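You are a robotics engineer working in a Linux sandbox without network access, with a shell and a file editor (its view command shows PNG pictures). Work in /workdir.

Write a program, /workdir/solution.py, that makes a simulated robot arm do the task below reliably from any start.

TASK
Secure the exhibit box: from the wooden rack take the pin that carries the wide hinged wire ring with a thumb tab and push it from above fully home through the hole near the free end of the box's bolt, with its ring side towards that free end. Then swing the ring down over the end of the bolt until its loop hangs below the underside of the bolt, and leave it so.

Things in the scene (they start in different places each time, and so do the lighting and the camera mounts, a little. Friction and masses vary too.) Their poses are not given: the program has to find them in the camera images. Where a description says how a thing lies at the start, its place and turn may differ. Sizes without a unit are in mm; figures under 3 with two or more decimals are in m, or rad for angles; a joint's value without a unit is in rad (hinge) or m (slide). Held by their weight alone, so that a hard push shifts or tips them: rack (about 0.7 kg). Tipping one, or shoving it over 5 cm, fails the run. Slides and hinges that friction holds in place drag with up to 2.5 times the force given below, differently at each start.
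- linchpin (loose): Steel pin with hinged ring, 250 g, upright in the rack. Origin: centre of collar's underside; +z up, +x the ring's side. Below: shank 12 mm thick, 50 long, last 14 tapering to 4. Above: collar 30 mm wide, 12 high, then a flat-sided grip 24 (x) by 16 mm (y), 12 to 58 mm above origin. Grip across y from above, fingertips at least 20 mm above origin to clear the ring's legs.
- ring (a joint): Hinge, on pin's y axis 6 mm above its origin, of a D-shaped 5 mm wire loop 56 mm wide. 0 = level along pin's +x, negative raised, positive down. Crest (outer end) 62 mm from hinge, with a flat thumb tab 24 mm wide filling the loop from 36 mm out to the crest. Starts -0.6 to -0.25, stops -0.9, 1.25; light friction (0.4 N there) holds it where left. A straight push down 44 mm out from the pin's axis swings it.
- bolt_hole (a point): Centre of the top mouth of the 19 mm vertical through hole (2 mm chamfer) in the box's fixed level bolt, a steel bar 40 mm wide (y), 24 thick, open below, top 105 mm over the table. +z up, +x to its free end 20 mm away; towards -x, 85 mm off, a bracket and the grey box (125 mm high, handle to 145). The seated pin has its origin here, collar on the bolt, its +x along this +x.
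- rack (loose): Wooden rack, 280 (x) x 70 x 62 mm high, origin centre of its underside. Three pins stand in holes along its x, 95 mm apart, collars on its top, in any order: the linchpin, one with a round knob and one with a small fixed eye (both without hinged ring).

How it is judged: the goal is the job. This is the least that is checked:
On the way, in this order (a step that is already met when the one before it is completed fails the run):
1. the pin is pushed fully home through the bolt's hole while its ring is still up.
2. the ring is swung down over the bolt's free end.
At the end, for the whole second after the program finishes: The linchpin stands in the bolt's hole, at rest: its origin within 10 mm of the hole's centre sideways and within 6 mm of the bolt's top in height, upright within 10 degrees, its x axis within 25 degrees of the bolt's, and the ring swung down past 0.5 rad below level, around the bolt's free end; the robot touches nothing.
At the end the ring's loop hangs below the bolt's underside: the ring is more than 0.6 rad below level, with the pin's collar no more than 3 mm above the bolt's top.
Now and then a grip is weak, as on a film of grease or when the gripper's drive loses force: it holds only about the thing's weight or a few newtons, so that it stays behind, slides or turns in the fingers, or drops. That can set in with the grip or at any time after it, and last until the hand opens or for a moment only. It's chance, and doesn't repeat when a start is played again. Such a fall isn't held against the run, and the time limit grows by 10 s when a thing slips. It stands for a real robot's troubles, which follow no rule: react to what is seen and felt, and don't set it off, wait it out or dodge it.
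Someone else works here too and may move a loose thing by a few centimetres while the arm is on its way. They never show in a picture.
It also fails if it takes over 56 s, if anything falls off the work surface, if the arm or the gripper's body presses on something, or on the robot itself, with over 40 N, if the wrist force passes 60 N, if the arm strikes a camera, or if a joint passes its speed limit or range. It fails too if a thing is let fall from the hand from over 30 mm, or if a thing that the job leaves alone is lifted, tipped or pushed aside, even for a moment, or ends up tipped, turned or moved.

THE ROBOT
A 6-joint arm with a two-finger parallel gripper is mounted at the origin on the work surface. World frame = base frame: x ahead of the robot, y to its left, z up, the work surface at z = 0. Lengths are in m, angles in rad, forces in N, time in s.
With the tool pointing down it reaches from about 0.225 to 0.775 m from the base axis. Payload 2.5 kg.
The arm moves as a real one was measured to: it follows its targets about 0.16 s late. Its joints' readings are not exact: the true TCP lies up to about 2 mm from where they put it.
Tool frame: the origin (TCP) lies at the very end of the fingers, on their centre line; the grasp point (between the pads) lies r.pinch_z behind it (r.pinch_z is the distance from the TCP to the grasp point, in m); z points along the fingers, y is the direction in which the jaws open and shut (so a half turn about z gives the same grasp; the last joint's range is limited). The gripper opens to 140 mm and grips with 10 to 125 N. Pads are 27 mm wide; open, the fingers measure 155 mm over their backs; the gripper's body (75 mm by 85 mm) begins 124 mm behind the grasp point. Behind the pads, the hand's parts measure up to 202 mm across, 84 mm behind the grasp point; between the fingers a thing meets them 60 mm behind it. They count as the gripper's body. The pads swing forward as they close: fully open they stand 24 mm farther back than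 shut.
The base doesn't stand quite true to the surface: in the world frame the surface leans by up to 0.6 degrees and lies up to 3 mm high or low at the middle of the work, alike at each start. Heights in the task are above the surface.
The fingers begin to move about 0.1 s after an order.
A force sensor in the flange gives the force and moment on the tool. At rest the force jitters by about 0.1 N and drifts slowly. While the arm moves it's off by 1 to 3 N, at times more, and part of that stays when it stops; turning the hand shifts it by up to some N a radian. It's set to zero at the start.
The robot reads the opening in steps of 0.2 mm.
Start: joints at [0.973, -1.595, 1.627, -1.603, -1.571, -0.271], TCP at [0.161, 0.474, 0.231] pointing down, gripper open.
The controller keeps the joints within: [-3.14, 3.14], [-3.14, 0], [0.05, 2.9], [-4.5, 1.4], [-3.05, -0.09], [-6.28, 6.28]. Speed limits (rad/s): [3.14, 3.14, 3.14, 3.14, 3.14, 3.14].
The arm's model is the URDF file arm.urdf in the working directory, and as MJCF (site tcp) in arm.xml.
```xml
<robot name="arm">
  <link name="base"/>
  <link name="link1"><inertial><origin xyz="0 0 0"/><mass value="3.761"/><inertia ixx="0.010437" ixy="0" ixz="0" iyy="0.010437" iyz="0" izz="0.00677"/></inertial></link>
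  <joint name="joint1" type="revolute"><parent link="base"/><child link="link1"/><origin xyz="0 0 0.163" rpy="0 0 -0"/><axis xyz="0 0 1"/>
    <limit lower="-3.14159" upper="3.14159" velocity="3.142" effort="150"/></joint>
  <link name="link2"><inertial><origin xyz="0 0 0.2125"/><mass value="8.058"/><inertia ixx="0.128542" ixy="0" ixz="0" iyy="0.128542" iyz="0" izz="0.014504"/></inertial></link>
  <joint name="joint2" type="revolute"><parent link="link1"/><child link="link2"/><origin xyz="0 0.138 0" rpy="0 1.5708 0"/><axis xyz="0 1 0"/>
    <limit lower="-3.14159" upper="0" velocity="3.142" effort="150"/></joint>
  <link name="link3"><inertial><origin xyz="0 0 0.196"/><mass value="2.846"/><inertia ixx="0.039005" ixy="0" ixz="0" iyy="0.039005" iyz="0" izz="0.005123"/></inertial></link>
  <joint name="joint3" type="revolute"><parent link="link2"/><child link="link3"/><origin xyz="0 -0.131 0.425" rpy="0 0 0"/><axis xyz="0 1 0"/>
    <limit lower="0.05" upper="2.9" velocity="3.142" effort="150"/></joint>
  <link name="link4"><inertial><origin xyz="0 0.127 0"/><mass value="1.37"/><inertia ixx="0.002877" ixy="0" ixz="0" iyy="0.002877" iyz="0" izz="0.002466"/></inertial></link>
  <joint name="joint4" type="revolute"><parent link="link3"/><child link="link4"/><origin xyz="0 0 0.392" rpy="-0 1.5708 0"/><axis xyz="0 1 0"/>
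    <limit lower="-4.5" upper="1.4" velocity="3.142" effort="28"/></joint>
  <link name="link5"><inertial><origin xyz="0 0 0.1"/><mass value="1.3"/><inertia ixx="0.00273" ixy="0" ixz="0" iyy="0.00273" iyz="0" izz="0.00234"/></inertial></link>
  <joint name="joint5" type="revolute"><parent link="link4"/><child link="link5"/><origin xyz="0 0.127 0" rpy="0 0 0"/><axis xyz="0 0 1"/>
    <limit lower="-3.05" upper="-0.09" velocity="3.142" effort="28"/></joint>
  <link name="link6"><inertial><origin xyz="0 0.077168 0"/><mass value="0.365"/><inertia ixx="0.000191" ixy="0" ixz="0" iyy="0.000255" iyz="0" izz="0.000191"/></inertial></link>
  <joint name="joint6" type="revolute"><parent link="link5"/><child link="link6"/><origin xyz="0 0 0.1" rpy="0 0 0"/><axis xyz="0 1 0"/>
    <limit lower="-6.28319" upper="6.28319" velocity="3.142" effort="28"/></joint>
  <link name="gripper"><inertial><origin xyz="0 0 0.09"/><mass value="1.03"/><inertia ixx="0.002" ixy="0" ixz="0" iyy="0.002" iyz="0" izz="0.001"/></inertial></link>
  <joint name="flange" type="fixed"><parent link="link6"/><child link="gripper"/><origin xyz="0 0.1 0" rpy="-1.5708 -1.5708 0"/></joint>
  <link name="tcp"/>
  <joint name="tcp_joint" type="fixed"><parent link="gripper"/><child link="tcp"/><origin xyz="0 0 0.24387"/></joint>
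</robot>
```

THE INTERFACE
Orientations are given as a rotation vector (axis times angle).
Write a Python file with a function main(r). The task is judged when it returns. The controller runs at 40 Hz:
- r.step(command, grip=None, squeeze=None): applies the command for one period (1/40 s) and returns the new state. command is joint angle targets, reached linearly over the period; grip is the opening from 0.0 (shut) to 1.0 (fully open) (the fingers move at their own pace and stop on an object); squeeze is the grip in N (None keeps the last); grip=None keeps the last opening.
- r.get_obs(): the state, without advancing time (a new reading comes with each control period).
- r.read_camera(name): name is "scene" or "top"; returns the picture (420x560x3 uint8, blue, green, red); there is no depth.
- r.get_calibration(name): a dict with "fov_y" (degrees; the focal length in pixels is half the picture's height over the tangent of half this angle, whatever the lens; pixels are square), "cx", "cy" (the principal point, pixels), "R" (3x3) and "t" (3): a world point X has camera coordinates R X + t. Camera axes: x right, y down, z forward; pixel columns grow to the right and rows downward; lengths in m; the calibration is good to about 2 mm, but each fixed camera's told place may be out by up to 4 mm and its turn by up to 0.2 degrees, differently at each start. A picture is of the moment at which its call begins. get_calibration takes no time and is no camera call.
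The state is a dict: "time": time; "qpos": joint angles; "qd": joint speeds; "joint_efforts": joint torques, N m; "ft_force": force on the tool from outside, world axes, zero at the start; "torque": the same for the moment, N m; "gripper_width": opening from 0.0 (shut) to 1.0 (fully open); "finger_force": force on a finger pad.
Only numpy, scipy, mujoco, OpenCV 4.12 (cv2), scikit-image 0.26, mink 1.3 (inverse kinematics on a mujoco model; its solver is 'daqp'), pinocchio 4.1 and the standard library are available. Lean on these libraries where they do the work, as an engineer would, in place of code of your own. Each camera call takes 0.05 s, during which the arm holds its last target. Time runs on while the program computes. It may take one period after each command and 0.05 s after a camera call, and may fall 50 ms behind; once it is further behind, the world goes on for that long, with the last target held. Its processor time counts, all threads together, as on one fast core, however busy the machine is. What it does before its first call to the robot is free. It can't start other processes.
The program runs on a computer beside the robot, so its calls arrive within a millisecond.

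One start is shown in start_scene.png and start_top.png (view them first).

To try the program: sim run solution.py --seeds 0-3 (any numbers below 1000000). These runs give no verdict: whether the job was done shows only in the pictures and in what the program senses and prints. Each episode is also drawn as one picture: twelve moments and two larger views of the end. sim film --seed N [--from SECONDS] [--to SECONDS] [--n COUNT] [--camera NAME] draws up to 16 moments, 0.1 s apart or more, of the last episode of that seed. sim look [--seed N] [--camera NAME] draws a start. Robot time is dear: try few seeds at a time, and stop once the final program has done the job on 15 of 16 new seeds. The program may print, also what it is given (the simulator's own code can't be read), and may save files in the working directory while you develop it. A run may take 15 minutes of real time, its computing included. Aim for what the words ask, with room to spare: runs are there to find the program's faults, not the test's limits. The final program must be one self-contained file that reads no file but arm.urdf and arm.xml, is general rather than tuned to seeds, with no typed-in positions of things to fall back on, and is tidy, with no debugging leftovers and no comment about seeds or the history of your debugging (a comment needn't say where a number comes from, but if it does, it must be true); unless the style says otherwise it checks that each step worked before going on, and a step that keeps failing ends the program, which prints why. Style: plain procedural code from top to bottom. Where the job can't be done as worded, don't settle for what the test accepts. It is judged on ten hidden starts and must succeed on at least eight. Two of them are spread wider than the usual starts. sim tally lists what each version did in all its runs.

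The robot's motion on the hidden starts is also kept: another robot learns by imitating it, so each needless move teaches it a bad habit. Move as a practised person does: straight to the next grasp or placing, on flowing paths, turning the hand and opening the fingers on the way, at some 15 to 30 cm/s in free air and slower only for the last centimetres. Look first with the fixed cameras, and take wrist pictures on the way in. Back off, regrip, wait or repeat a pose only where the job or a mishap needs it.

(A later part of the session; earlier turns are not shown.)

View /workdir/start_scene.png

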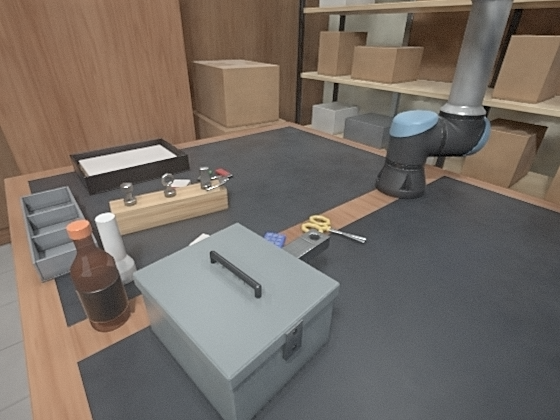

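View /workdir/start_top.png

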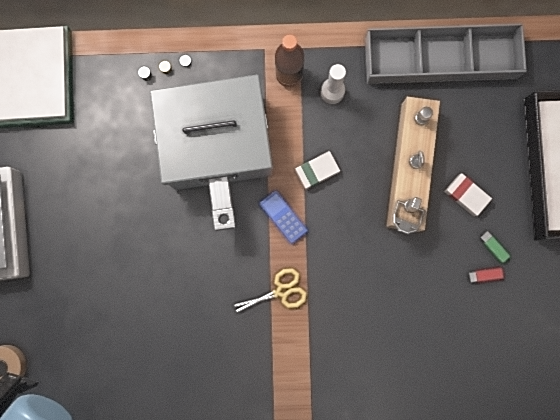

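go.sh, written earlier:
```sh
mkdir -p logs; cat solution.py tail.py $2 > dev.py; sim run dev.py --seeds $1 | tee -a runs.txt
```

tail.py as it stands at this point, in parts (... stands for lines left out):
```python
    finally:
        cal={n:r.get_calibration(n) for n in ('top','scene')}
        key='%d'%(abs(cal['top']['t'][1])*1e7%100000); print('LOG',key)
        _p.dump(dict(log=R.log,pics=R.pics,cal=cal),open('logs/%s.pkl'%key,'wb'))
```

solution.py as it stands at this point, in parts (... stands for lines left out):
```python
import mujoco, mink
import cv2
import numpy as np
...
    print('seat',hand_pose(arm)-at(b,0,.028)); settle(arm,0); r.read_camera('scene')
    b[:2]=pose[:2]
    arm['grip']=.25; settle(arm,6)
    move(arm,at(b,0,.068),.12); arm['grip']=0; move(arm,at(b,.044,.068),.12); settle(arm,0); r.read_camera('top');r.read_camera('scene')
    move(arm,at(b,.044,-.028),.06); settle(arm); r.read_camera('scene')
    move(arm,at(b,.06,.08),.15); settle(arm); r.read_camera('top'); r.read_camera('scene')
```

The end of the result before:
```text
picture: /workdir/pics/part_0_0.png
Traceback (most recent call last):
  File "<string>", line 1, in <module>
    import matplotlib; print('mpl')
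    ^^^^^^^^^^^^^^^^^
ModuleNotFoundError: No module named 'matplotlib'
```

```bash
cd /workdir; cat > tail.py <<'E'

import pickle as _p
_main = main
class _R:
    def __init__(s, r):
        s.r=r; s.pinch_z=r.pinch_z
        cal={n:r.get_calibration(n) for n in ('top','scene')}
        key='%d'%(abs(cal['top']['t'][1])*1e7%100000); print('LOG',key)
        s.f=open('logs/%s.pkl'%key,'wb'); s.put(('cal',cal))
    def put(s,x): _p.dump(x,s.f); s.f.flush()
    def step(s,c,grip=None,squeeze=None):
        o=s.r.step(c,grip=grip,squeeze=squeeze); s.put(('step',dict(o,cmd=np.array(c),grip=grip,squeeze=squeeze))); return o
    def get_obs(s): return s.r.get_obs()
    def get_calibration(s,n): return s.r.get_calibration(n)
    def read_camera(s,n):
        o=s.r.get_obs(); im=s.r.read_camera(n); s.put(('pic',(n,o,im))); return im
def main(r):
    np.set_printoptions(precision=4,suppress=True,linewidth=200)
    _main(_R(r))
E
cat > lg.py <<'E'
import pickle,sys,numpy as np,mujoco,cv2
np.set_printoptions(precision=1,suppress=True,linewidth=200)
m=mujoco.MjModel.from_xml_path('arm.xml'); d=mujoco.MjData(m)
def fk(q): d.qpos[:]=q; mujoco.mj_kinematics(m,d); return d.site('tcp').xpos.copy()
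def load(k):
    f=open(f'logs/{k}.pkl','rb'); o=dict(cal=[],step=[],pic=[])
    while 1:
        try: a,b=pickle.load(f)
        except Exception: break
        o[a].append(b)
    o['cal']=o['cal'][0]; return o
if __name__=='__main__':
    L=load(sys.argv[1]); a,b,n=float(sys.argv[2]),float(sys.argv[3]),int(sys.argv[4])
    for o in [o for o in L['step'] if a<=o['time']<=b][::n]:
        print('%.2f'%o['time'],fk(o['qpos'])*1e3,(fk(o['cmd'])-fk(o['qpos']))*1e3,'F',o['ft_force'],'M',o['torque']*10,'w %.1f ff %.1f g %.2f'%(o['gripper_width']*140,o['finger_force'],o['grip']))
E
sed -i "s/move(arm,at(b,0,.068),.12); arm\['grip'\]=0; move(arm,at(b,.044,.068),.12); settle(arm,0);/move(arm,at(b,0,.068),.12); move(arm,at(b,.044,.068),.12); settle(arm,0); arm['grip']=0;/" mot.py;(echo "import mujoco, mink"; cat per.py mot.py) > solution.py; sh go.sh 1-4
```

```text
seed 1: ran (19.52 s, 0.17 s of it while the program computed)
  peaks (forces smoothed over 0.04 s; joint_speed as a share of its limit): {'wrist_N': 31.08, 'joint_speed': 0.24}
  printed:
    LOG 12267
    [0.5732 0.1075 0.105  3.46  ] [ 0.0043 -0.0045  0.      0.0006] [ 0.5161 -0.1562  0.062   3.0775 -0.4776] [ 0.0047 -0.0004  0.     -0.0142 -0.0664]
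    [0.1605 0.4735 0.2312 1.244  0.    ]
    (array([ 0.521 , -0.1562,  0.062 ,  3.049 , -0.5628]), np.float64(0.32599324060237533))
    seat [ 0.     -0.0021 -0.0002 -0.0002  0.0004]
seed 2: ran (20.6 s, 0.15 s of it while the program computed)
  peaks (forces smoothed over 0.04 s; joint_speed as a share of its limit): {'wrist_N': 48.36, 'joint_speed': 0.24}
  printed:
    LOG 47591
    [0.4734 0.0328 0.105  3.1245] [-0.0053  0.0029  0.     -0.0017] [ 0.5817 -0.2933  0.062   2.6777 -0.4107] [-0.0052  0.0075  0.      0.0088  0.001 ]
    [0.1605 0.4735 0.2312 1.244  0.    ]
    (array([ 0.5765, -0.2858,  0.062 ,  2.6865, -0.4097]), np.float64(0.18964224067363178))
    seat [ 0.     -0.     -0.0016 -0.      0.    ]
seed 3: ran (19.44 s, 0.17 s of it while the program computed)
  peaks (forces smoothed over 0.04 s; joint_speed as a share of its limit): {'wrist_N': 32.05, 'joint_speed': 0.25}
  printed:
    LOG 30923
    [0.5407 0.2034 0.105  3.1861] [-0.0029  0.0017  0.      0.0006] [ 0.4664 -0.1148  0.062   3.0942 -0.193 ] [-0.0003  0.0062  0.     -0.0221 -0.2178]
    [0.1605 0.4735 0.2312 1.244  0.    ]
    (array([ 0.4663, -0.1082,  0.062 ,  3.0579, -0.4295]), np.float64(0.32647827057314477))
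    seat [-0.      0.     -0.0001  0.      0.0002]
seed 4: ran (19.39 s, 0.17 s of it while the program computed)
  peaks (forces smoothed over 0.04 s; joint_speed as a share of its limit): {'wrist_N': 30.01, 'joint_speed': 0.26}
  printed:
    LOG 61093
    [0.5759 0.0381 0.105  3.2677] [-0.002  -0.0041  0.      0.0065] [ 0.4482 -0.1747  0.062   3.3338 -0.3719] [-0.0045 -0.0107  0.     -0.0264  0.0945]
    [0.1605 0.4735 0.2312 1.244  0.    ]
    (array([ 0.4434, -0.185 ,  0.062 ,  3.3254, -0.2853]), np.float64(0.1769354973031364))
    seat [-0.      0.0001  0.0004  0.      0.0001]
seed 1 drawn, picture: /workdir/pics/film_14_1.png
seed 2 drawn, picture: /workdir/pics/film_14_2.png
seed 3 drawn, picture: /workdir/pics/film_14_3.png
seed 4 drawn, picture: /workdir/pics/film_14_4.png
4 run
```

View /workdir/pics/film_14_2.png

```bash
cd /workdir; python lg.py 47591 5.5 21 4; python lg.py 12267 12.6 14.2 1
cat > pv.py <<'E'
import lg,sys,cv2,numpy as np,vz
# crops around tcp for all pictures
L=lg.load(sys.argv[1]); a,b=float(sys.argv[2]),float(sys.argv[3]); ims=[]
for n,o,im in L['pic']:
    if a<=o['time']<=b:
        c=vz.crop(im,vz.proj(L['cal'][n],lg.fk(o['qpos'])-[0,0,.04]),55,3); cv2.putText(c,'%s %.2f'%(n,o['time']),(3,15),0,.5,(0,255,255)); ims.append(c)
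while len(ims)%5: ims.append(ims[0]*0)
cv2.imwrite('t.png',np.vstack([np.hstack(ims[i:i+5]) for i in range(0,len(ims),5)]))
E
python pv.py 47591 3.5 30
```

View /workdir/t.png

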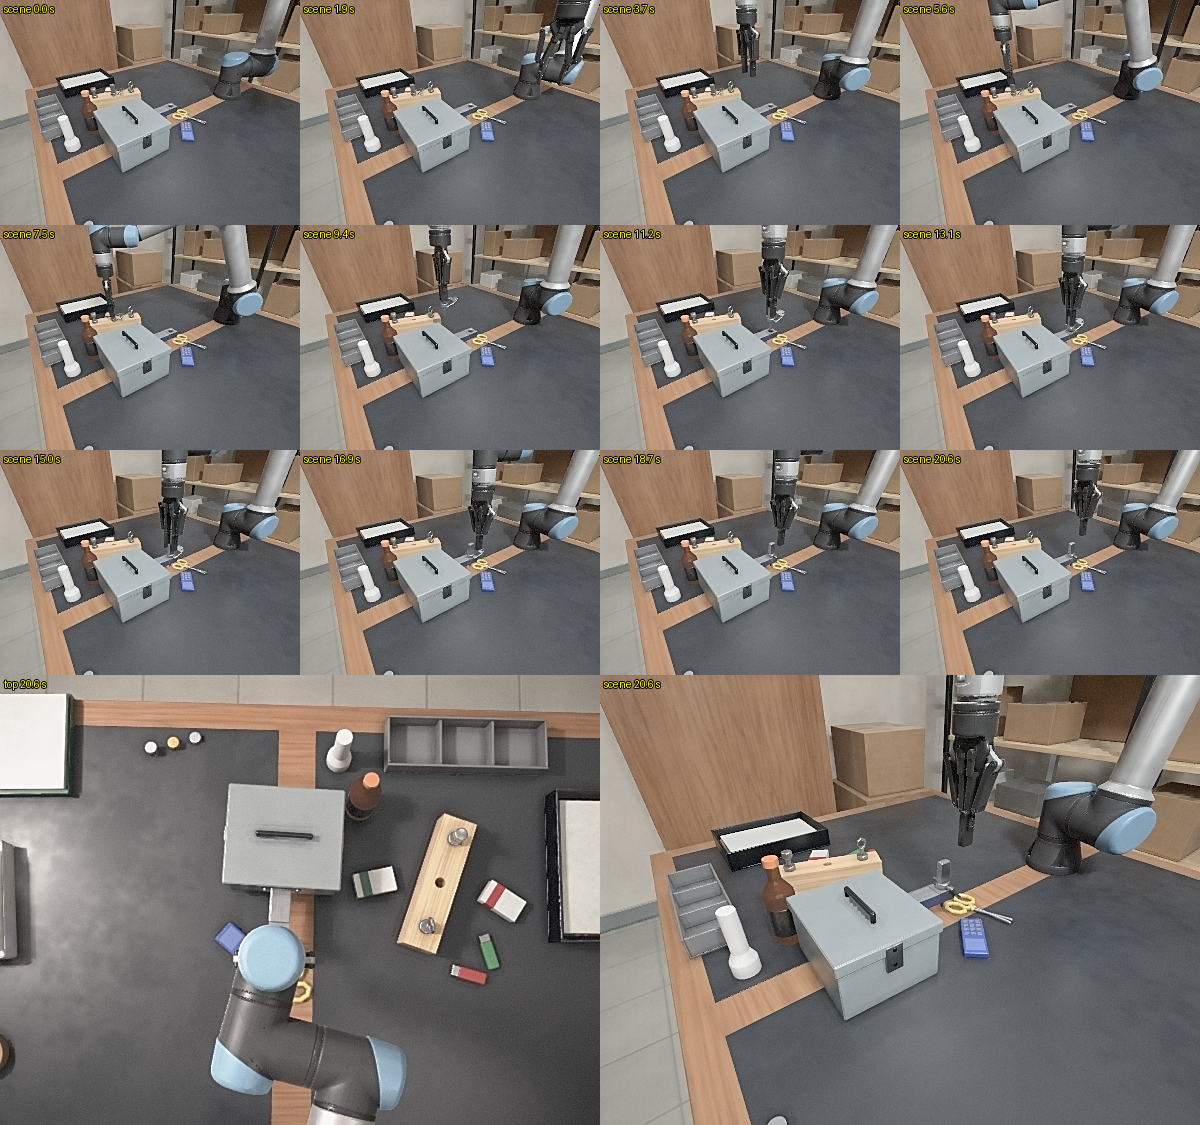

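```text
5.50 [ 579.9 -290.6  137. ] [-0.  -0.  -0.5] F [-3.2 -1.   0.5] M [ 0.1 -0.  -0.1] w 55.9 ff 0.0 g 0.40
5.60 [ 579.9 -290.7  136.6] [-0.   0.  -3.6] F [-2.9 -0.5  0.8] M [-0.1 -0.3 -0.3] w 55.9 ff 0.0 g 0.40
5.70 [ 579.9 -290.7  134.2] [-0.1  0.1 -8.2] F [-2.4 -1.   1.3] M [-0.1  0.  -0.4] w 55.9 ff 0.0 g 0.40
5.80 [ 580.  -290.7  128.8] [ -0.1   0.1 -10.8] F [-2.6 -1.   0.7] M [-0.1 -0.  -0.3] w 55.9 ff 0.0 g 0.40
5.90 [ 579.9 -290.7  121.6] [ -0.1   0.1 -11.6] F [-2.9 -0.9  0.6] M [ 0.1 -0.  -0.5] w 55.9 ff 0.0 g 0.40
6.00 [ 579.9 -290.7  113.8] [ -0.1   0.  -11.8] F [-2.7 -1.   0.2] M [ 0.1 -0.2 -0.4] w 55.9 ff 0.0 g 0.40
6.10 [ 579.9 -290.7  105.9] [ -0.    0.  -11.1] F [-2.8 -0.7  0.1] M [ 0.1 -0.3 -0.3] w 55.9 ff 0.0 g 0.40
6.20 [ 579.9 -290.6   98.5] [ 0.  -0.  -7.7] F [-2.  -0.7 -0.2] M [-0.1 -0.1 -0.2] w 55.9 ff 0.0 g 0.40
6.30 [ 579.8 -290.6   93.3] [ 0.1 -0.  -3.3] F [-1.9 -1.5 -0.4] M [ 0.2 -0.2 -0.2] w 55.9 ff 0.0 g 0.40
6.40 [ 579.8 -290.6   90.9] [ 0.1 -0.1 -0.9] F [-3.2 -1.1  0.1] M [ 0.1 -0.2 -0.3] w 55.9 ff 0.0 g 0.40
6.50 [ 579.8 -290.6   90.2] [ 0.  -0.  -0.2] F [-3.2 -1.2 -0.2] M [ 0.3 -0.1 -0.5] w 55.9 ff 0.0 g 0.40
6.60 [ 579.9 -290.6   90.1] [ 0.  -0.  -0.1] F [-3.5 -1.3  0.1] M [ 0.1 -0.2 -0.4] w 55.9 ff 0.0 g 0.00
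6.70 [ 579.9 -290.6   90. ] [ 0.  0. -0.] F [-2.9 -1.1  0.3] M [ 0.1 -0.2 -0.3] w 33.6 ff 0.0 g 0.00
6.80 [ 579.8 -291.2   90.2] [ 0.1  0.5 -0.2] F [-3.6 -2.9  0.3] M [-8.8  3.3 -0.2] w 14.6 ff 42.0 g 0.00
6.90 [ 579.8 -291.2   90.2] [ 0.1  0.5 -0.2] F [-3.5 -3.4  1.5] M [-9.3  2.9 -0.3] w 14.6 ff 42.1 g 0.00
7.00 [ 579.8 -291.2   90.2] [ 0.1  0.5 -0.2] F [-3.4 -3.3  1.5] M [-8.9  3.  -0.3] w 14.6 ff 42.1 g 0.00
7.10 [ 579.8 -291.2   90.2] [ 0.1  0.5 -0.2] F [-3.7 -3.4  1.5] M [-9.1  2.9  0. ] w 14.6 ff 42.1 g 0.00
7.20 [ 579.8 -291.2   90.2] [ 0.1  0.5 -0.2] F [-3.4 -3.8  1.8] M [-9.1  2.9 -0.1] w 14.6 ff 42.1 g 0.00
7.40 [ 579.8 -291.2   90.2] [ 0.1  0.5 -0.1] F [-3.7 -3.6  1.8] M [-9.2  3.  -0.5] w 14.6 ff 42.1 g 0.00
7.50 [ 579.7 -291.1   90.3] [0.1 0.5 2.3] F [-3.  -3.9 -1.4] M [-10.6   0.3  -0.2] w 14.6 ff 41.7 g 0.00
7.60 [ 579.4 -291.    91.7] [0.4 0.3 9.1] F [-3.5 -3.9 -3.8] M [-11.    3.1  -0.2] w 14.6 ff 41.5 g 0.00
7.70 [ 579.4 -290.9   97.5] [ 0.5  0.3 15. ] F [-3.3 -3.1 -4.8] M [-9.8  2.9 -0.3] w 14.6 ff 41.5 g 0.00
7.80 [ 579.5 -290.9  107.2] [ 0.3  0.2 17.3] F [-3.8 -2.9 -3.5] M [-7.4  2.1 -0.3] w 14.6 ff 41.5 g 0.00
7.90 [ 579.7 -290.9  118.6] [ 0.2  0.2 17.9] F [-4.5 -3.1 -3.7] M [-5.5  1.5 -0.1] w 14.6 ff 41.6 g 0.00
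8.00 [ 579.8 -290.7  130.4] [ 0.1  0.1 18.2] F [-2.4 -0.8 -2.5] M [ 0.4 -0.8 -0.1] w 14.6 ff 41.9 g 0.00
8.10 [ 579.8 -290.6  142.5] [ 0.  -0.  20.8] F [-2.  -1.4 -1.9] M [ 0.1 -0.6 -0.3] w 14.6 ff 41.9 g 0.00
8.30 [ 580.1 -290.8  167.8] [-0.3  0.4 16.2] F [-2.7 -0.3 -2.4] M [-0.3 -0.7 -0.4] w 14.6 ff 41.9 g 0.00
8.40 [ 579.6 -290.1  178.2] [-1.4  4.6 25.3] F [-2.  -1.2 -4.5] M [-0.9 -0.5 -0.3] w 14.6 ff 41.9 g 0.00
8.50 [ 578.6 -286.8  194.3] [-5.8 17.6 17.2] F [-1.8 -3.3 -2.5] M [-2.5 -1.4 -0.4] w 14.6 ff 41.9 g 0.00
8.60 [ 574.8 -275.2  205.7] [-9.7 29.   6.7] F [-1.4 -2.8 -2.3] M [-2.3 -1.1 -0.2] w 14.6 ff 41.8 g 0.00
8.70 [ 568.4 -255.9  210.4] [-11.3  33.4   2.3] F [-1.9 -2.  -2.6] M [-0.7 -0.7 -0.4] w 14.6 ff 41.8 g 0.00
8.80 [ 561.  -233.3  211.9] [-11.8  34.5   0.9] F [-2.1 -1.7 -1.6] M [-0.2 -0.5 -0.2] w 14.6 ff 41.8 g 0.00
8.90 [ 553.2 -209.9  212.6] [-12.   34.8   0.5] F [-2.  -1.  -2.3] M [-0.1 -0.4 -0.2] w 14.6 ff 41.8 g 0.00
9.00 [ 545.4 -186.2  212.9] [-12.   34.9   0.4] F [-3.6 -1.5 -2.7] M [ 0.2 -0.4 -0.1] w 14.6 ff 41.8 g 0.00
9.10 [ 537.5 -162.5  213.2] [-12.   34.9   0.4] F [-2.5 -1.9 -2.6] M [ 0.  -0.3 -0.1] w 14.6 ff 41.8 g 0.00
9.20 [ 529.6 -138.8  213.4] [-12.   34.9   0.4] F [-1.4 -0.7 -4.2] M [ 0.2 -0.3 -0.4] w 14.6 ff 41.8 g 0.00
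9.30 [ 521.7 -115.1  213.6] [-12.   34.9   0.4] F [-1.7 -1.8 -2.8] M [-0.  -0.2 -0.3] w 14.6 ff 41.8 g 0.00
9.40 [513.7 -91.4 213.8] [-12.   34.9   0.4] F [-1.9 -0.9 -1.8] M [ 0.1 -0.4 -0.2] w 14.6 ff 41.8 g 0.00
9.50 [505.8 -67.6 214. ] [-12.   34.9   0.4] F [-1.9 -2.4 -3.5] M [ 0.2 -0.3 -0.1] w 14.6 ff 41.8 g 0.00
9.60 [497.9 -43.9 214.2] [-12.   34.9   0.4] F [-1.5 -3.1 -3.4] M [ 0.1 -0.2 -0.3] w 14.6 ff 41.8 g 0.00
9.80 [485.6  -7.7 214.6] [-7.4 21.5 -0. ] F [-1.5 -3.3 -2.8] M [-1.6 -0.8 -0.3] w 14.6 ff 41.8 g 0.00
9.90 [480.9   6.4 214.3] [-7.8 22.9 -2.8] F [-1.7 -2.1 -2.4] M [-0.1 -0.4 -0.2] w 14.6 ff 41.8 g 0.00
10.00 [475.9  21.4 212.2] [-4.3 12.3 -8.5] F [-3.   0.  -0.8] M [ 2.3  0.3 -0.2] w 14.6 ff 41.8 g 0.00
10.10 [473.   29.8 206.6] [ -1.5   4.  -11.2] F [-1.8 -0.9 -2.4] M [ 1.8  0.3 -0.3] w 14.6 ff 41.8 g 0.00
10.20 [471.9  32.8 199.1] [-0.3  1.1 -7.6] F [-2.3 -1.5 -2.4] M [ 0.7 -0.2 -0.3] w 14.6 ff 41.8 g 0.00
10.30 [471.5  33.6 193.9] [ 0.1  0.3 -2.9] F [-1.4 -1.5 -3.1] M [ 0.1 -0.3 -0.2] w 14.6 ff 41.8 g 0.00
10.40 [471.4  33.8 191.7] [ 0.2  0.  -0.7] F [-2.3 -1.2 -2.5] M [ 0.1 -0.5 -0.3] w 14.6 ff 41.8 g 0.00
10.60 [471.4  33.9 190.9] [ 0.1 -0.  -0.4] F [-2.3 -1.4 -2.2] M [ 0.  -0.4 -0.3] w 14.6 ff 41.8 g 0.00
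10.70 [471.5  33.9 190.5] [ 0.1 -0.  -2. ] F [-1.3 -0.8 -2.1] M [ 0.  -0.4 -0.3] w 14.6 ff 41.8 g 0.00
10.80 [471.5  33.9 189. ] [ 0.1 -0.  -2.5] F [-2.  -1.4 -1.6] M [ 0.  -0.4 -0.2] w 14.6 ff 41.8 g 0.00
10.90 [471.4  33.9 187.2] [ 0.1 -0.  -2.7] F [-1.6 -1.5 -1.8] M [ 0.  -0.3 -0.3] w 14.6 ff 41.8 g 0.00
11.00 [471.4  33.9 185.2] [ 0.1 -0.  -2.7] F [-1.7 -1.4 -2.2] M [-0.  -0.3 -0.3] w 14.6 ff 41.8 g 0.00
11.10 [471.4  33.9 183.3] [ 0.1 -0.  -2.8] F [-2.1 -1.  -2. ] M [ 0.1 -0.4 -0.2] w 14.6 ff 41.8 g 0.00
11.20 [471.4  33.9 181.3] [ 0.1 -0.  -2.8] F [-1.9 -0.8 -1.6] M [ 0.  -0.2 -0.2] w 14.6 ff 41.8 g 0.00
11.30 [471.4  33.9 179.3] [ 0.1 -0.  -2.8] F [-2.1 -1.  -1.8] M [ 0.  -0.6 -0.2] w 14.6 ff 41.8 g 0.00
11.40 [471.4  33.9 177.3] [ 0.1 -0.  -2.8] F [-1.8 -1.3 -2. ] M [ 0.1 -0.4 -0.3] w 14.6 ff 41.8 g 0.00
11.50 [471.4  33.9 175.3] [ 0.1 -0.  -2.8] F [-2.1 -1.7 -2.3] M [ 0.1 -0.3 -0.2] w 14.6 ff 41.8 g 0.00
11.60 [471.4  33.9 173.3] [ 0.1 -0.  -2.8] F [-2.2 -1.  -2.3] M [-0.1 -0.3 -0.4] w 14.6 ff 41.8 g 0.00
11.70 [471.4  33.9 171.3] [ 0.1 -0.  -2.8] F [-1.9 -1.4 -2.2] M [-0.  -0.5 -0.4] w 14.6 ff 41.8 g 0.00
11.80 [471.4  33.9 169.3] [ 0.1 -0.  -2.8] F [-2.1 -0.8 -1.6] M [-0.1 -0.3 -0.3] w 14.6 ff 41.8 g 0.00
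11.90 [471.4  33.9 167.3] [ 0.1 -0.  -2.8] F [-2.  -1.4 -1.7] M [-0.1 -0.4 -0.2] w 14.6 ff 41.8 g 0.00
12.00 [471.4  33.9 165.3] [ 0.1 -0.  -2.8] F [-1.5 -1.4 -1.9] M [-0.1 -0.3 -0.1] w 14.6 ff 41.8 g 0.00
12.10 [471.4  33.9 163.3] [ 0.1 -0.  -2.8] F [-1.8 -1.1 -2.5] M [ 0.1 -0.3 -0.3] w 14.6 ff 41.8 g 0.00
12.20 [471.4  33.9 161.3] [ 0.1 -0.  -2.8] F [-1.9 -1.4 -2.1] M [ 0.1 -0.5 -0.2] w 14.6 ff 41.8 g 0.00
12.30 [471.4  33.9 159.3] [ 0.1 -0.  -2.8] F [-1.7 -1.1 -1.9] M [-0.1 -0.4 -0.2] w 14.6 ff 41.8 g 0.00
12.40 [471.4  33.9 157.3] [ 0.1 -0.  -2.8] F [-1.8 -1.2 -1.8] M [-0.2 -0.4 -0.2] w 14.6 ff 41.8 g 0.00
12.50 [471.4  33.9 155.3] [ 0.1 -0.  -2.8] F [-1.6 -2.  -2.6] M [ 0.  -0.3 -0.2] w 14.6 ff 41.8 g 0.00
12.60 [471.4  33.9 153.3] [ 0.1 -0.  -2.8] F [-2.3 -1.7 -2.7] M [ 0.1 -0.4 -0.4] w 14.6 ff 41.8 g 0.00
12.70 [471.4  33.9 151.3] [ 0.1 -0.  -2.8] F [-1.9 -2.  -1.5] M [-0.1 -0.5 -0.3] w 14.6 ff 41.8 g 0.00
12.80 [471.4  33.9 149.3] [ 0.2 -0.  -2.8] F [-1.8 -0.8 -2.3] M [ 0.2 -0.5 -0.2] w 14.6 ff 41.8 g 0.00
12.90 [471.4  33.9 147.3] [ 0.1 -0.  -2.8] F [-2.1 -1.  -2.3] M [-0.1 -0.3 -0.2] w 14.6 ff 41.8 g 0.00
13.00 [471.4  33.9 145.3] [ 0.1 -0.  -2.8] F [-1.6 -1.5 -2.4] M [-0.1 -0.2 -0.2] w 14.6 ff 41.8 g 0.00
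13.10 [471.4  33.9 143.3] [ 0.2 -0.  -2.8] F [-1.7 -1.1 -1.9] M [-0.1 -0.4 -0.4] w 14.6 ff 41.8 g 0.00
13.20 [471.4  33.9 141.3] [ 0.1 -0.  -2.8] F [-2.1 -1.2 -2.4] M [-0.1 -0.3 -0.3] w 14.6 ff 41.8 g 0.00
13.30 [471.4  33.9 139.3] [ 0.2 -0.  -2.8] F [-2.2 -0.8 -1.8] M [-0.1 -0.4 -0.1] w 14.6 ff 41.8 g 0.00
13.40 [471.4  33.9 137.3] [ 0.2 -0.  -2.8] F [-1.9 -1.7 -1.8] M [ 0.1 -0.4 -0.3] w 14.6 ff 41.8 g 0.00
13.50 [471.4  33.9 135.3] [ 0.2 -0.  -2.8] F [-1.9 -1.2 -2. ] M [ 0.  -0.4 -0.5] w 14.6 ff 41.8 g 0.00
13.60 [471.4  33.9 133.3] [ 0.2 -0.  -2.8] F [-2.1 -1.5 -2.2] M [-0.  -0.4 -0.1] w 14.6 ff 41.8 g 0.00
13.70 [471.6  33.8 131.4] [-0.   0.  -2.9] F [-5.  -2.2 14.3] M [-0.2 12.4 -0.2] w 14.6 ff 43.8 g 0.00
13.80 [472.3  33.7 131.2] [-0.7  0.2 -2.7] F [-13.3  -0.   37.7] M [ 6.5 41.8  0.1] w 14.6 ff 46.4 g 0.00
13.90 [472.4  33.7 131.1] [-0.8  0.2 -2.6] F [-15.5   0.4  43.1] M [ 7.9 49.2  0.3] w 14.6 ff 47.0 g 0.00
14.00 [472.5  33.6 131.1] [-0.9  0.3 -2.6] F [-16.8  -0.1  45.1] M [ 6.9 53.8  0.2] w 14.6 ff 47.3 g 0.00
14.15 [472.5  33.6 131.1] [-0.9  0.3 -2.6] F [-17.2   0.3  45.7] M [ 6.6 54.9  0.4] w 14.6 ff 47.3 g 0.25
14.25 [472.   33.8 129.8] [-0.4  0.1 -1.3] F [-1.7 -1.2 -0.3] M [ 0.1  0.2 -0.3] w 24.4 ff 0.0 g 0.25
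14.35 [471.6  33.9 128.6] [ 0.  -0.  -0.1] F [-2.1 -1.1  0.3] M [ 0.  -0.1 -0.2] w 35.0 ff 0.0 g 0.25
14.45 [471.6  33.9 128.5] [ 0. -0. -0.] F [-1.7 -0.9  0.3] M [ 0.  -0.3 -0.3] w 35.0 ff 0.0 g 0.25
14.55 [471.6  33.9 128.5] [ 0. -0.  0.] F [-2.  -1.   0.2] M [-0.1 -0.1 -0.3] w 35.0 ff 0.0 g 0.25
14.65 [471.6  33.9 128.5] [-0.  -0.   0.1] F [-1.7 -1.3  0.4] M [-0.1 -0.2 -0.2] w 35.0 ff 0.0 g 0.25
14.75 [471.5  33.9 128.6] [ 0.1 -0.   2.5] F [-1.5 -1.2  0.1] M [-0.  -0.1 -0.2] w 35.0 ff 0.0 g 0.25
14.85 [471.4  33.9 130.4] [ 0.1 -0.   8.9] F [-2.  -1.1 -0.9] M [ 0.1 -0.2 -0.3] w 35.0 ff 0.0 g 0.25
14.95 [471.4  33.9 136.3] [ 0.1 -0.  14.7] F [-2.4 -1.4 -0.8] M [ 0.1 -0.3 -0.2] w 35.0 ff 0.0 g 0.25
15.05 [471.6  33.9 146.1] [-0.3  0.  16.5] F [-1.8 -0.9 -0.4] M [ 0.2 -0.1 -0.2] w 35.0 ff 0.0 g 0.25
15.15 [471.3  33.8 157. ] [-3.9  0.1 13.5] F [-1.7 -0.8  0.3] M [ 0.1 -0.6 -0.2] w 35.0 ff 0.0 g 0.25
15.25 [468.7  33.8 166. ] [-10.7   0.3   6.9] F [-1.6 -0.8 -0.4] M [ 0.2 -0.9 -0.4] w 35.0 ff 0.0 g 0.25
15.35 [461.5  34.  170.7] [-15.5   0.3   2.3] F [-1.6 -0.9  0.4] M [ 0.1 -0.7 -0.2] w 35.0 ff 0.0 g 0.25
15.45 [451.3  34.1 172.4] [-16.2   0.3   0.6] F [-1.6 -1.5  0.9] M [ 0.1 -0.2 -0.3] w 35.0 ff 0.0 g 0.25
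15.55 [440.6  34.4 172.9] [-11.7   0.2   0.1] F [-2.  -1.   0.3] M [ 0.   0.4 -0.3] w 35.0 ff 0.0 g 0.25
15.65 [432.8  34.5 173.1] [-5.2  0.1 -0.1] F [-2.  -0.9 -0.1] M [ 0.2  0.9 -0.4] w 35.0 ff 0.0 g 0.25
15.85 [428.1  34.6 173.1] [-0.5  0.  -0.1] F [-2.  -0.8  0.3] M [ 0.   0.1 -0.2] w 35.0 ff 0.0 g 0.00
15.95 [427.7  34.6 173. ] [-0.2  0.  -1.3] F [-1.7 -0.9  0.2] M [-0.1 -0.1 -0.3] w 25.1 ff 0.0 g 0.00
16.05 [427.7  34.6 172. ] [-0.1  0.  -4.4] F [-1.9 -1.   0.8] M [-0.  -0.1 -0.2] w 1.3 ff 0.0 g 0.00
16.15 [427.6  34.6 169. ] [-0.1  0.  -7.3] F [-1.9 -1.5  0.3] M [ 0.2 -0.1 -0.2] w 0.0 ff 0.0 g 0.00
16.25 [427.6  34.6 164.2] [-0.1  0.  -8.4] F [-1.8 -1.3  0.5] M [ 0.1 -0.1 -0.3] w 0.0 ff 0.0 g 0.00
16.35 [427.6  34.6 158.5] [-0.1  0.  -8.8] F [-1.1 -1.2  1. ] M [-0.  -0.2 -0.3] w 0.0 ff 0.0 g 0.00
16.45 [427.6  34.6 152.6] [-0.   0.  -8.9] F [-1.9 -1.2  0.1] M [ 0.1 -0.1 -0.3] w 0.0 ff 0.0 g 0.00
16.55 [427.6  34.6 146.6] [-0.   0.  -8.9] F [-1.5 -1.6  0.6] M [-0.1  0.  -0.3] w 0.0 ff 0.0 g 0.00
16.65 [427.6  34.6 140.7] [-0.   0.  -8.9] F [-1.7 -1.5  0.5] M [ 0.1  0.  -0.2] w 0.0 ff 0.0 g 0.00
16.75 [427.6  34.6 134.6] [-0.   0.  -8.9] F [-2.4 -1.7  0.7] M [ 0.1 -0.3 -0.2] w 0.0 ff 0.0 g 0.00
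16.85 [427.6  34.6 128.7] [-0.   0.  -8.9] F [-1.8 -1.5  0.8] M [ 0.1  0.2 -0.2] w 0.0 ff 0.1 g 0.00
16.95 [427.6  34.6 122.7] [-0.   0.  -8.9] F [-1.8 -1.5  0.7] M [-0.   0.9 -0.2] w 0.0 ff 0.2 g 0.00
17.05 [427.6  34.6 116.6] [-0.   0.  -8.9] F [-2.2 -1.1  0.9] M [-0.2  1.  -0.4] w 0.0 ff 0.2 g 0.00
17.15 [427.6  34.6 110.6] [-0.   0.  -8.9] F [-2.8 -0.9  0.6] M [-0.1  0.4 -0.2] w 0.0 ff 0.2 g 0.00
17.25 [427.7  34.6 104.7] [-0.2  0.  -9. ] F [-0.9 -1.1  0.9] M [ 0.  -2.7 -0.2] w 0.0 ff 0.3 g 0.00
17.35 [427.8  34.6  98.8] [-0.2  0.  -9. ] F [-1.3 -0.2  1.4] M [ 0.  -2.6 -0.2] w 0.0 ff 0.4 g 0.00
17.45 [427.8  34.6  92.8] [-0.2  0.  -9. ] F [-0.7 -0.8  0.9] M [-0.  -3.2 -0.3] w 0.0 ff 0.6 g 0.00
17.55 [428.5  34.5  87.2] [-0.9  0.1 -8.2] F [ 5.9 -1.7  8.5] M [ -2.  -28.7  -0.3] w -0.0 ff 4.2 g 0.00
17.65 [430.7  34.2  83.7] [-3.2  0.4 -6.5] F [15.  -1.2 21.1] M [  0.7 -60.7  -0.5] w -0.0 ff 10.3 g 0.00
17.75 [432.2  34.   81.9] [-4.6  0.6 -4.9] F [12.   0.4 35. ] M [  4.5 -61.5   0.3] w 0.0 ff 16.5 g 0.00
17.85 [432.6  34.   81.4] [-5.   0.6 -4.4] F [ 8.   0.7 43.7] M [  6.2 -53.1   0.5] w 0.0 ff 19.4 g 0.00
18.00 [432.7  33.9  81.3] [-5.1  0.7 -4.2] F [ 5.2  1.  47.8] M [  7.  -45.2   0.7] w 0.0 ff 20.7 g 0.00
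18.10 [432.6  34.   81.4] [-5.5  0.7 -1.2] F [ 9.4  0.8 39.4] M [  5.4 -56.7   0.4] w 0.0 ff 19.1 g 0.00
18.20 [431.7  34.   82.9] [-6.1  0.6  7.4] F [16.2 -1.3 20.9] M [  0.5 -63.9  -0.1] w 0.0 ff 10.3 g 0.00
18.30 [427.3  34.4  88. ] [-3.9  0.3 16.9] F [-2.5 -0.9 -1.5] M [ 0.1  1.1 -0.1] w -0.0 ff 0.0 g 0.00
18.40 [424.4  34.7  98.8] [-3.1  0.1 20.9] F [-1.9 -1.5 -1.2] M [ 0.3 -0.2 -0.2] w -0.0 ff 0.0 g 0.00
18.50 [422.4  34.7 112.8] [-3.4  0.1 21.7] F [-1.5  0.2 -1.1] M [ 0.2 -0.1 -0.4] w -0.0 ff 0.0 g 0.00
18.60 [420.3  34.7 127.4] [-3.5  0.1 22. ] F [-1.7 -1.3 -1.1] M [ 0.2 -0.1 -0.3] w -0.0 ff 0.0 g 0.00
18.70 [418.2  34.7 142.1] [-3.5  0.1 22. ] F [-2.  -1.6  0.1] M [ 0.1 -0.2 -0.2] w -0.0 ff 0.0 g 0.00
18.80 [416.   34.8 156.9] [-3.3  0.1 20.3] F [-1.5 -0.7  0.1] M [ 0.1 -0.  -0.4] w -0.0 ff 0.0 g 0.00
18.90 [414.1  34.8 170.4] [-2.3  0.1 13.5] F [-1.9 -1.  -0.2] M [ 0.1 -0.1 -0.4] w -0.0 ff 0.0 g 0.00
19.00 [412.7  34.8 179.5] [-1.1  0.1  5.5] F [-2.  -1.  -0.5] M [ 0.2  0.1 -0.4] w -0.0 ff 0.0 g 0.00
19.10 [412.   34.8 183.4] [-0.4  0.   1.6] F [-2.2 -1.1 -0.2] M [ 0.1 -0.  -0.3] w -0.0 ff 0.0 g 0.00
19.20 [411.7  34.9 184.6] [-0.1  0.   0.4] F [-2.1 -1.1 -0.3] M [ 0.2 -0.1 -0.3] w -0.0 ff 0.0 g 0.00
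12.60 [574.7 103.8 133.2] [ 0.1  0.3 -2.7] F [-4.  -2.2 -1.8] M [-6.9 -2.1 -0. ] w 14.4 ff 43.1 g 0.00
12.62 [574.8 103.8 132.8] [-0.   0.3 -2.8] F [-5.8 -2.4 11.5] M [-6.6  7.5  0.1] w 14.4 ff 44.8 g 0.00
12.65 [575.  103.8 132.8] [-0.2  0.3 -2.8] F [-7.8 -2.4 16.3] M [-7.4 13.6  0.2] w 14.6 ff 45.3 g 0.00
12.68 [575.1 103.7 132.7] [-0.4  0.4 -2.7] F [-8.9 -2.7 21.1] M [-7.8 17.9 -0. ] w 14.6 ff 45.9 g 0.00
12.70 [575.3 103.7 132.6] [-0.6  0.4 -2.6] F [-9.9 -3.1 24.1] M [-8.5 20.1  0.1] w 14.6 ff 46.2 g 0.00
12.72 [575.4 103.7 132.6] [-0.7  0.4 -2.6] F [-10.3  -3.5  25.8] M [-8.8 21.6  0. ] w 14.6 ff 46.5 g 0.00
12.75 [575.5 103.7 132.6] [-0.8  0.4 -2.6] F [-10.9  -3.7  27.3] M [-9.  22.6  0.2] w 14.6 ff 46.6 g 0.00
12.78 [575.6 103.7 132.6] [-0.9  0.4 -2.6] F [-10.8  -3.4  28.2] M [-9.3 23.3 -0.1] w 14.6 ff 46.7 g 0.00
12.80 [575.7 103.7 132.6] [-0.9  0.4 -2.6] F [-10.8  -3.5  29. ] M [-9.4 23.9  0. ] w 14.6 ff 46.8 g 0.00
12.82 [575.7 103.6 132.6] [-1.   0.5 -2.6] F [-11.2  -3.2  29.5] M [-9.3 24.2  0.1] w 14.6 ff 46.9 g 0.00
12.85 [575.8 103.6 132.6] [-1.   0.5 -2.6] F [-10.8  -3.3  30. ] M [-9.4 24.5  0. ] w 14.6 ff 46.9 g 0.00
12.88 [575.8 103.6 132.5] [-1.   0.5 -2.5] F [-11.   -3.3  29.9] M [-9.5 24.8  0.1] w 14.6 ff 46.9 g 0.00
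12.90 [575.8 103.6 132.5] [-1.1  0.5 -2.5] F [-10.9  -3.4  30.2] M [-9.5 24.9  0.1] w 14.6 ff 47.0 g 0.00
12.93 [575.8 103.6 132.5] [-1.1  0.5 -2.5] F [-11.1  -3.8  30.3] M [-9.4 25.1  0.2] w 14.6 ff 47.0 g 0.00
12.95 [575.8 103.6 132.5] [-1.1  0.5 -2.5] F [-11.4  -3.4  30.9] M [-9.4 24.9  0.1] w 14.6 ff 47.0 g 0.00
12.97 [575.8 103.6 132.5] [-1.1  0.5 -2.5] F [-10.9  -3.8  30.2] M [-9.6 25.2  0.2] w 14.6 ff 47.0 g 0.00
13.05 [575.8 103.6 132.5] [-1.1  0.5 -2.5] F [-11.5  -3.7  30.7] M [-9.6 25.5 -0.1] w 14.6 ff 47.0 g 0.25
13.07 [575.8 103.6 132.5] [-1.1  0.5 -2.5] F [-11.4  -3.3  30.8] M [-9.5 25.6 -0.2] w 14.6 ff 47.0 g 0.25
13.10 [575.8 103.6 132.5] [-1.1  0.5 -2.5] F [-11.1  -3.9  30.6] M [-9.5 25.6 -0. ] w 14.6 ff 47.0 g 0.25
13.12 [575.8 103.6 132.5] [-1.1  0.5 -2.5] F [-11.   -3.4  30.9] M [-9.6 25.7  0.2] w 14.6 ff 47.0 g 0.25
13.15 [575.7 103.7 132.3] [-1.   0.4 -2.3] F [-4.1 -1.3  1.4] M [-1.6 -1.  -0.1] w 18.5 ff 0.0 g 0.25
13.18 [575.2 103.9 131.3] [-0.5  0.2 -1.3] F [-4.8 -0.  -0.2] M [ 0.6  0.7 -0.1] w 24.4 ff 0.0 g 0.25
13.20 [574.9 104.  130.7] [-0.2  0.1 -0.7] F [-5.  -0.7  0.1] M [ 0.2  0.5 -0.2] w 30.6 ff 0.0 g 0.25
13.22 [574.8 104.1 130.4] [-0.   0.  -0.4] F [-4.4 -0.6 -0. ] M [ 0.1  0.3 -0.1] w 34.2 ff 0.0 g 0.25
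13.25 [574.7 104.1 130.2] [-0.   0.  -0.2] F [-4.1 -0.2  0.5] M [-0.1  0.2  0.1] w 34.8 ff 0.0 g 0.25
13.28 [574.7 104.1 130.1] [ 0.   0.  -0.1] F [-4.4 -0.5  0.3] M [-0.   0.1  0.1] w 35.0 ff 0.0 g 0.25
13.30 [574.7 104.1 130.1] [ 0.   0.  -0.1] F [-4.4 -0.1  0.7] M [ 0.   0.2 -0.1] w 35.0 ff 0.0 g 0.25
13.32 [574.7 104.1 130. ] [-0.  0. -0.] F [-4.  -0.3  0.3] M [-0.1  0.2 -0.1] w 35.0 ff 0.0 g 0.25
13.35 [574.7 104.1 130. ] [ 0.  0. -0.] F [-4.  -0.2  0.6] M [-0.1  0.1 -0.1] w 35.0 ff 0.0 g 0.25
13.38 [574.7 104.1 130. ] [ 0.  0. -0.] F [-4.2 -0.2  0.6] M [-0.   0.1 -0.2] w 35.0 ff 0.0 g 0.25
13.40 [574.7 104.1 130. ] [ 0.  0. -0.] F [-4.2 -0.5  0.7] M [-0.2  0.2 -0.1] w 35.0 ff 0.0 g 0.25
13.43 [574.7 104.1 130. ] [ 0.  0. -0.] F [-4.  -0.4  0.3] M [-0.1  0.2  0.1] w 35.0 ff 0.0 g 0.25
13.45 [574.7 104.1 130. ] [ 0.  0. -0.] F [-4.1 -0.8  0.5] M [ 0.1 -0.   0.1] w 35.0 ff 0.0 g 0.25
13.47 [574.7 104.1 130. ] [0. 0. 0.] F [-4.4 -0.4  0.6] M [-0.   0.   0.1] w 35.0 ff 0.0 g 0.25
13.50 [574.7 104.1 130. ] [-0.  0. -0.] F [-4.4 -0.5  0.6] M [-0.   0.  -0.1] w 35.0 ff 0.0 g 0.25
13.53 [574.7 104.1 130. ] [-0.  0. -0.] F [-4.1 -0.3  0.4] M [-0.2  0.2 -0.1] w 35.0 ff 0.0 g 0.25
13.55 [574.7 104.1 130. ] [0. 0. 0.] F [-4.1 -0.4  0.4] M [-0.1  0.1 -0.4] w 35.0 ff 0.0 g 0.25
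13.57 [574.7 104.1 130. ] [-0.   0.   0.1] F [-4.4 -0.3  0.6] M [-0.1  0.2 -0.1] w 35.0 ff 0.0 g 0.25
13.60 [574.7 104.1 130. ] [-0.   0.   0.3] F [-4.1 -0.3  0.7] M [-0.2  0.1 -0. ] w 35.0 ff 0.0 g 0.25
13.62 [574.7 104.1 130. ] [0.  0.  0.8] F [-3.8 -0.3  0.6] M [ 0.1  0.3 -0. ] w 35.0 ff 0.0 g 0.25
13.65 [574.7 104.1 130. ] [0.  0.  1.5] F [-3.9 -0.3  0.5] M [0.  0.1 0.1] w 35.0 ff 0.0 g 0.25
13.68 [574.7 104.1 130.1] [ 0.  -0.   2.5] F [-4.3 -0.6  0.4] M [ 0.   0.1 -0. ] w 35.0 ff 0.0 g 0.25
13.70 [574.7 104.1 130.3] [ 0.1 -0.   3.8] F [-4.3 -0.4 -0.3] M [0.1 0.2 0.1] w 35.0 ff 0.0 g 0.25
13.72 [574.7 104.1 130.6] [ 0.1 -0.   5.4] F [-4.4 -0.2 -0.5] M [-0.   0.3 -0.1] w 35.0 ff 0.0 g 0.25
13.75 [574.6 104.1 131.2] [ 0.1 -0.   7.1] F [-4.  -0.5 -0.2] M [-0.1  0.  -0. ] w 35.0 ff 0.0 g 0.25
13.78 [574.6 104.1 131.9] [ 0.1 -0.   8.9] F [-3.9 -0.5 -1. ] M [-0.   0.4 -0.1] w 35.0 ff 0.0 g 0.25
13.80 [574.6 104.1 132.9] [ 0.1 -0.  10.7] F [-3.9 -1.1 -1. ] M [-0.1  0.1 -0.2] w 35.0 ff 0.0 g 0.25
13.82 [574.6 104.1 134.3] [ 0.2 -0.  12.3] F [-3.9 -0.4 -1.9] M [0.1 0.3 0. ] w 35.0 ff 0.0 g 0.25
13.85 [574.6 104.1 135.9] [ 0.2 -0.  13.6] F [-4.2 -0.1 -1.8] M [-0.   0.3 -0.1] w 35.0 ff 0.0 g 0.25
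13.88 [574.6 104.1 137.8] [ 0.1 -0.  14.7] F [-3.9 -0.9 -0.8] M [ 0.1  0.4 -0.2] w 35.0 ff 0.0 g 0.25
13.90 [574.6 104.1 140. ] [ 0.1 -0.  15.5] F [-4.3 -0.5 -1. ] M [-0.1  0.3  0.1] w 35.0 ff 0.0 g 0.25
13.93 [574.7 104.1 142.3] [ 0.1 -0.  16.1] F [-4.4 -0.4 -1. ] M [-0.   0.5 -0.1] w 35.0 ff 0.0 g 0.25
13.95 [574.7 104.1 144.9] [-0.  -0.  16.4] F [-4.9 -0.3 -0.6] M [ 0.   0.5 -0.1] w 35.0 ff 0.0 g 0.25
13.97 [574.7 104.1 147.5] [-0.3 -0.1 16.4] F [-3.9 -0.6 -0.1] M [ 0.1  0.4 -0. ] w 35.0 ff 0.0 g 0.25
14.00 [574.8 104.1 150.3] [-0.7 -0.2 16. ] F [-4.2 -0.9 -0.4] M [-0.   0.2 -0.1] w 35.0 ff 0.0 g 0.25
14.03 [574.7 104.1 153. ] [-1.4 -0.5 15.2] F [-4.4 -1.1 -0.9] M [ 0.1  0.2 -0.1] w 35.0 ff 0.0 g 0.25
14.05 [574.7 104.  155.7] [-2.4 -0.8 14.2] F [-3.9 -1.   0.5] M [ 0.1 -0.  -0.1] w 35.0 ff 0.0 g 0.25
14.07 [574.5 104.  158.4] [-3.7 -1.2 12.8] F [-3.8 -0.2  0.1] M [ 0.1 -0.1 -0. ] w 35.0 ff 0.0 g 0.25
14.10 [574.2 103.9 160.8] [-5.2 -1.7 11.1] F [-4.3 -0.3  0.2] M [ 0.2 -0.3 -0.1] w 35.0 ff 0.0 g 0.25
14.12 [573.7 103.7 163.1] [-6.8 -2.2  9.4] F [-3.7 -0.2  0.2] M [ 0.1 -0.4  0. ] w 35.0 ff 0.0 g 0.25
14.15 [573.  103.4 165.1] [-8.6 -2.7  7.7] F [-2.9 -0.5  0.4] M [ 0.1 -0.5 -0.1] w 35.0 ff 0.0 g 0.25
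14.18 [572.  103.1 166.9] [-10.2  -3.3   6.1] F [-3.  -0.2  1.1] M [ 0.3 -0.6 -0.1] w 35.0 ff 0.0 g 0.25
14.20 [570.7 102.7 168.3] [-11.7  -3.8   4.7] F [-3.1 -0.2  1. ] M [ 0.2 -0.5 -0.2] w 35.0 ff 0.0 g 0.25
```

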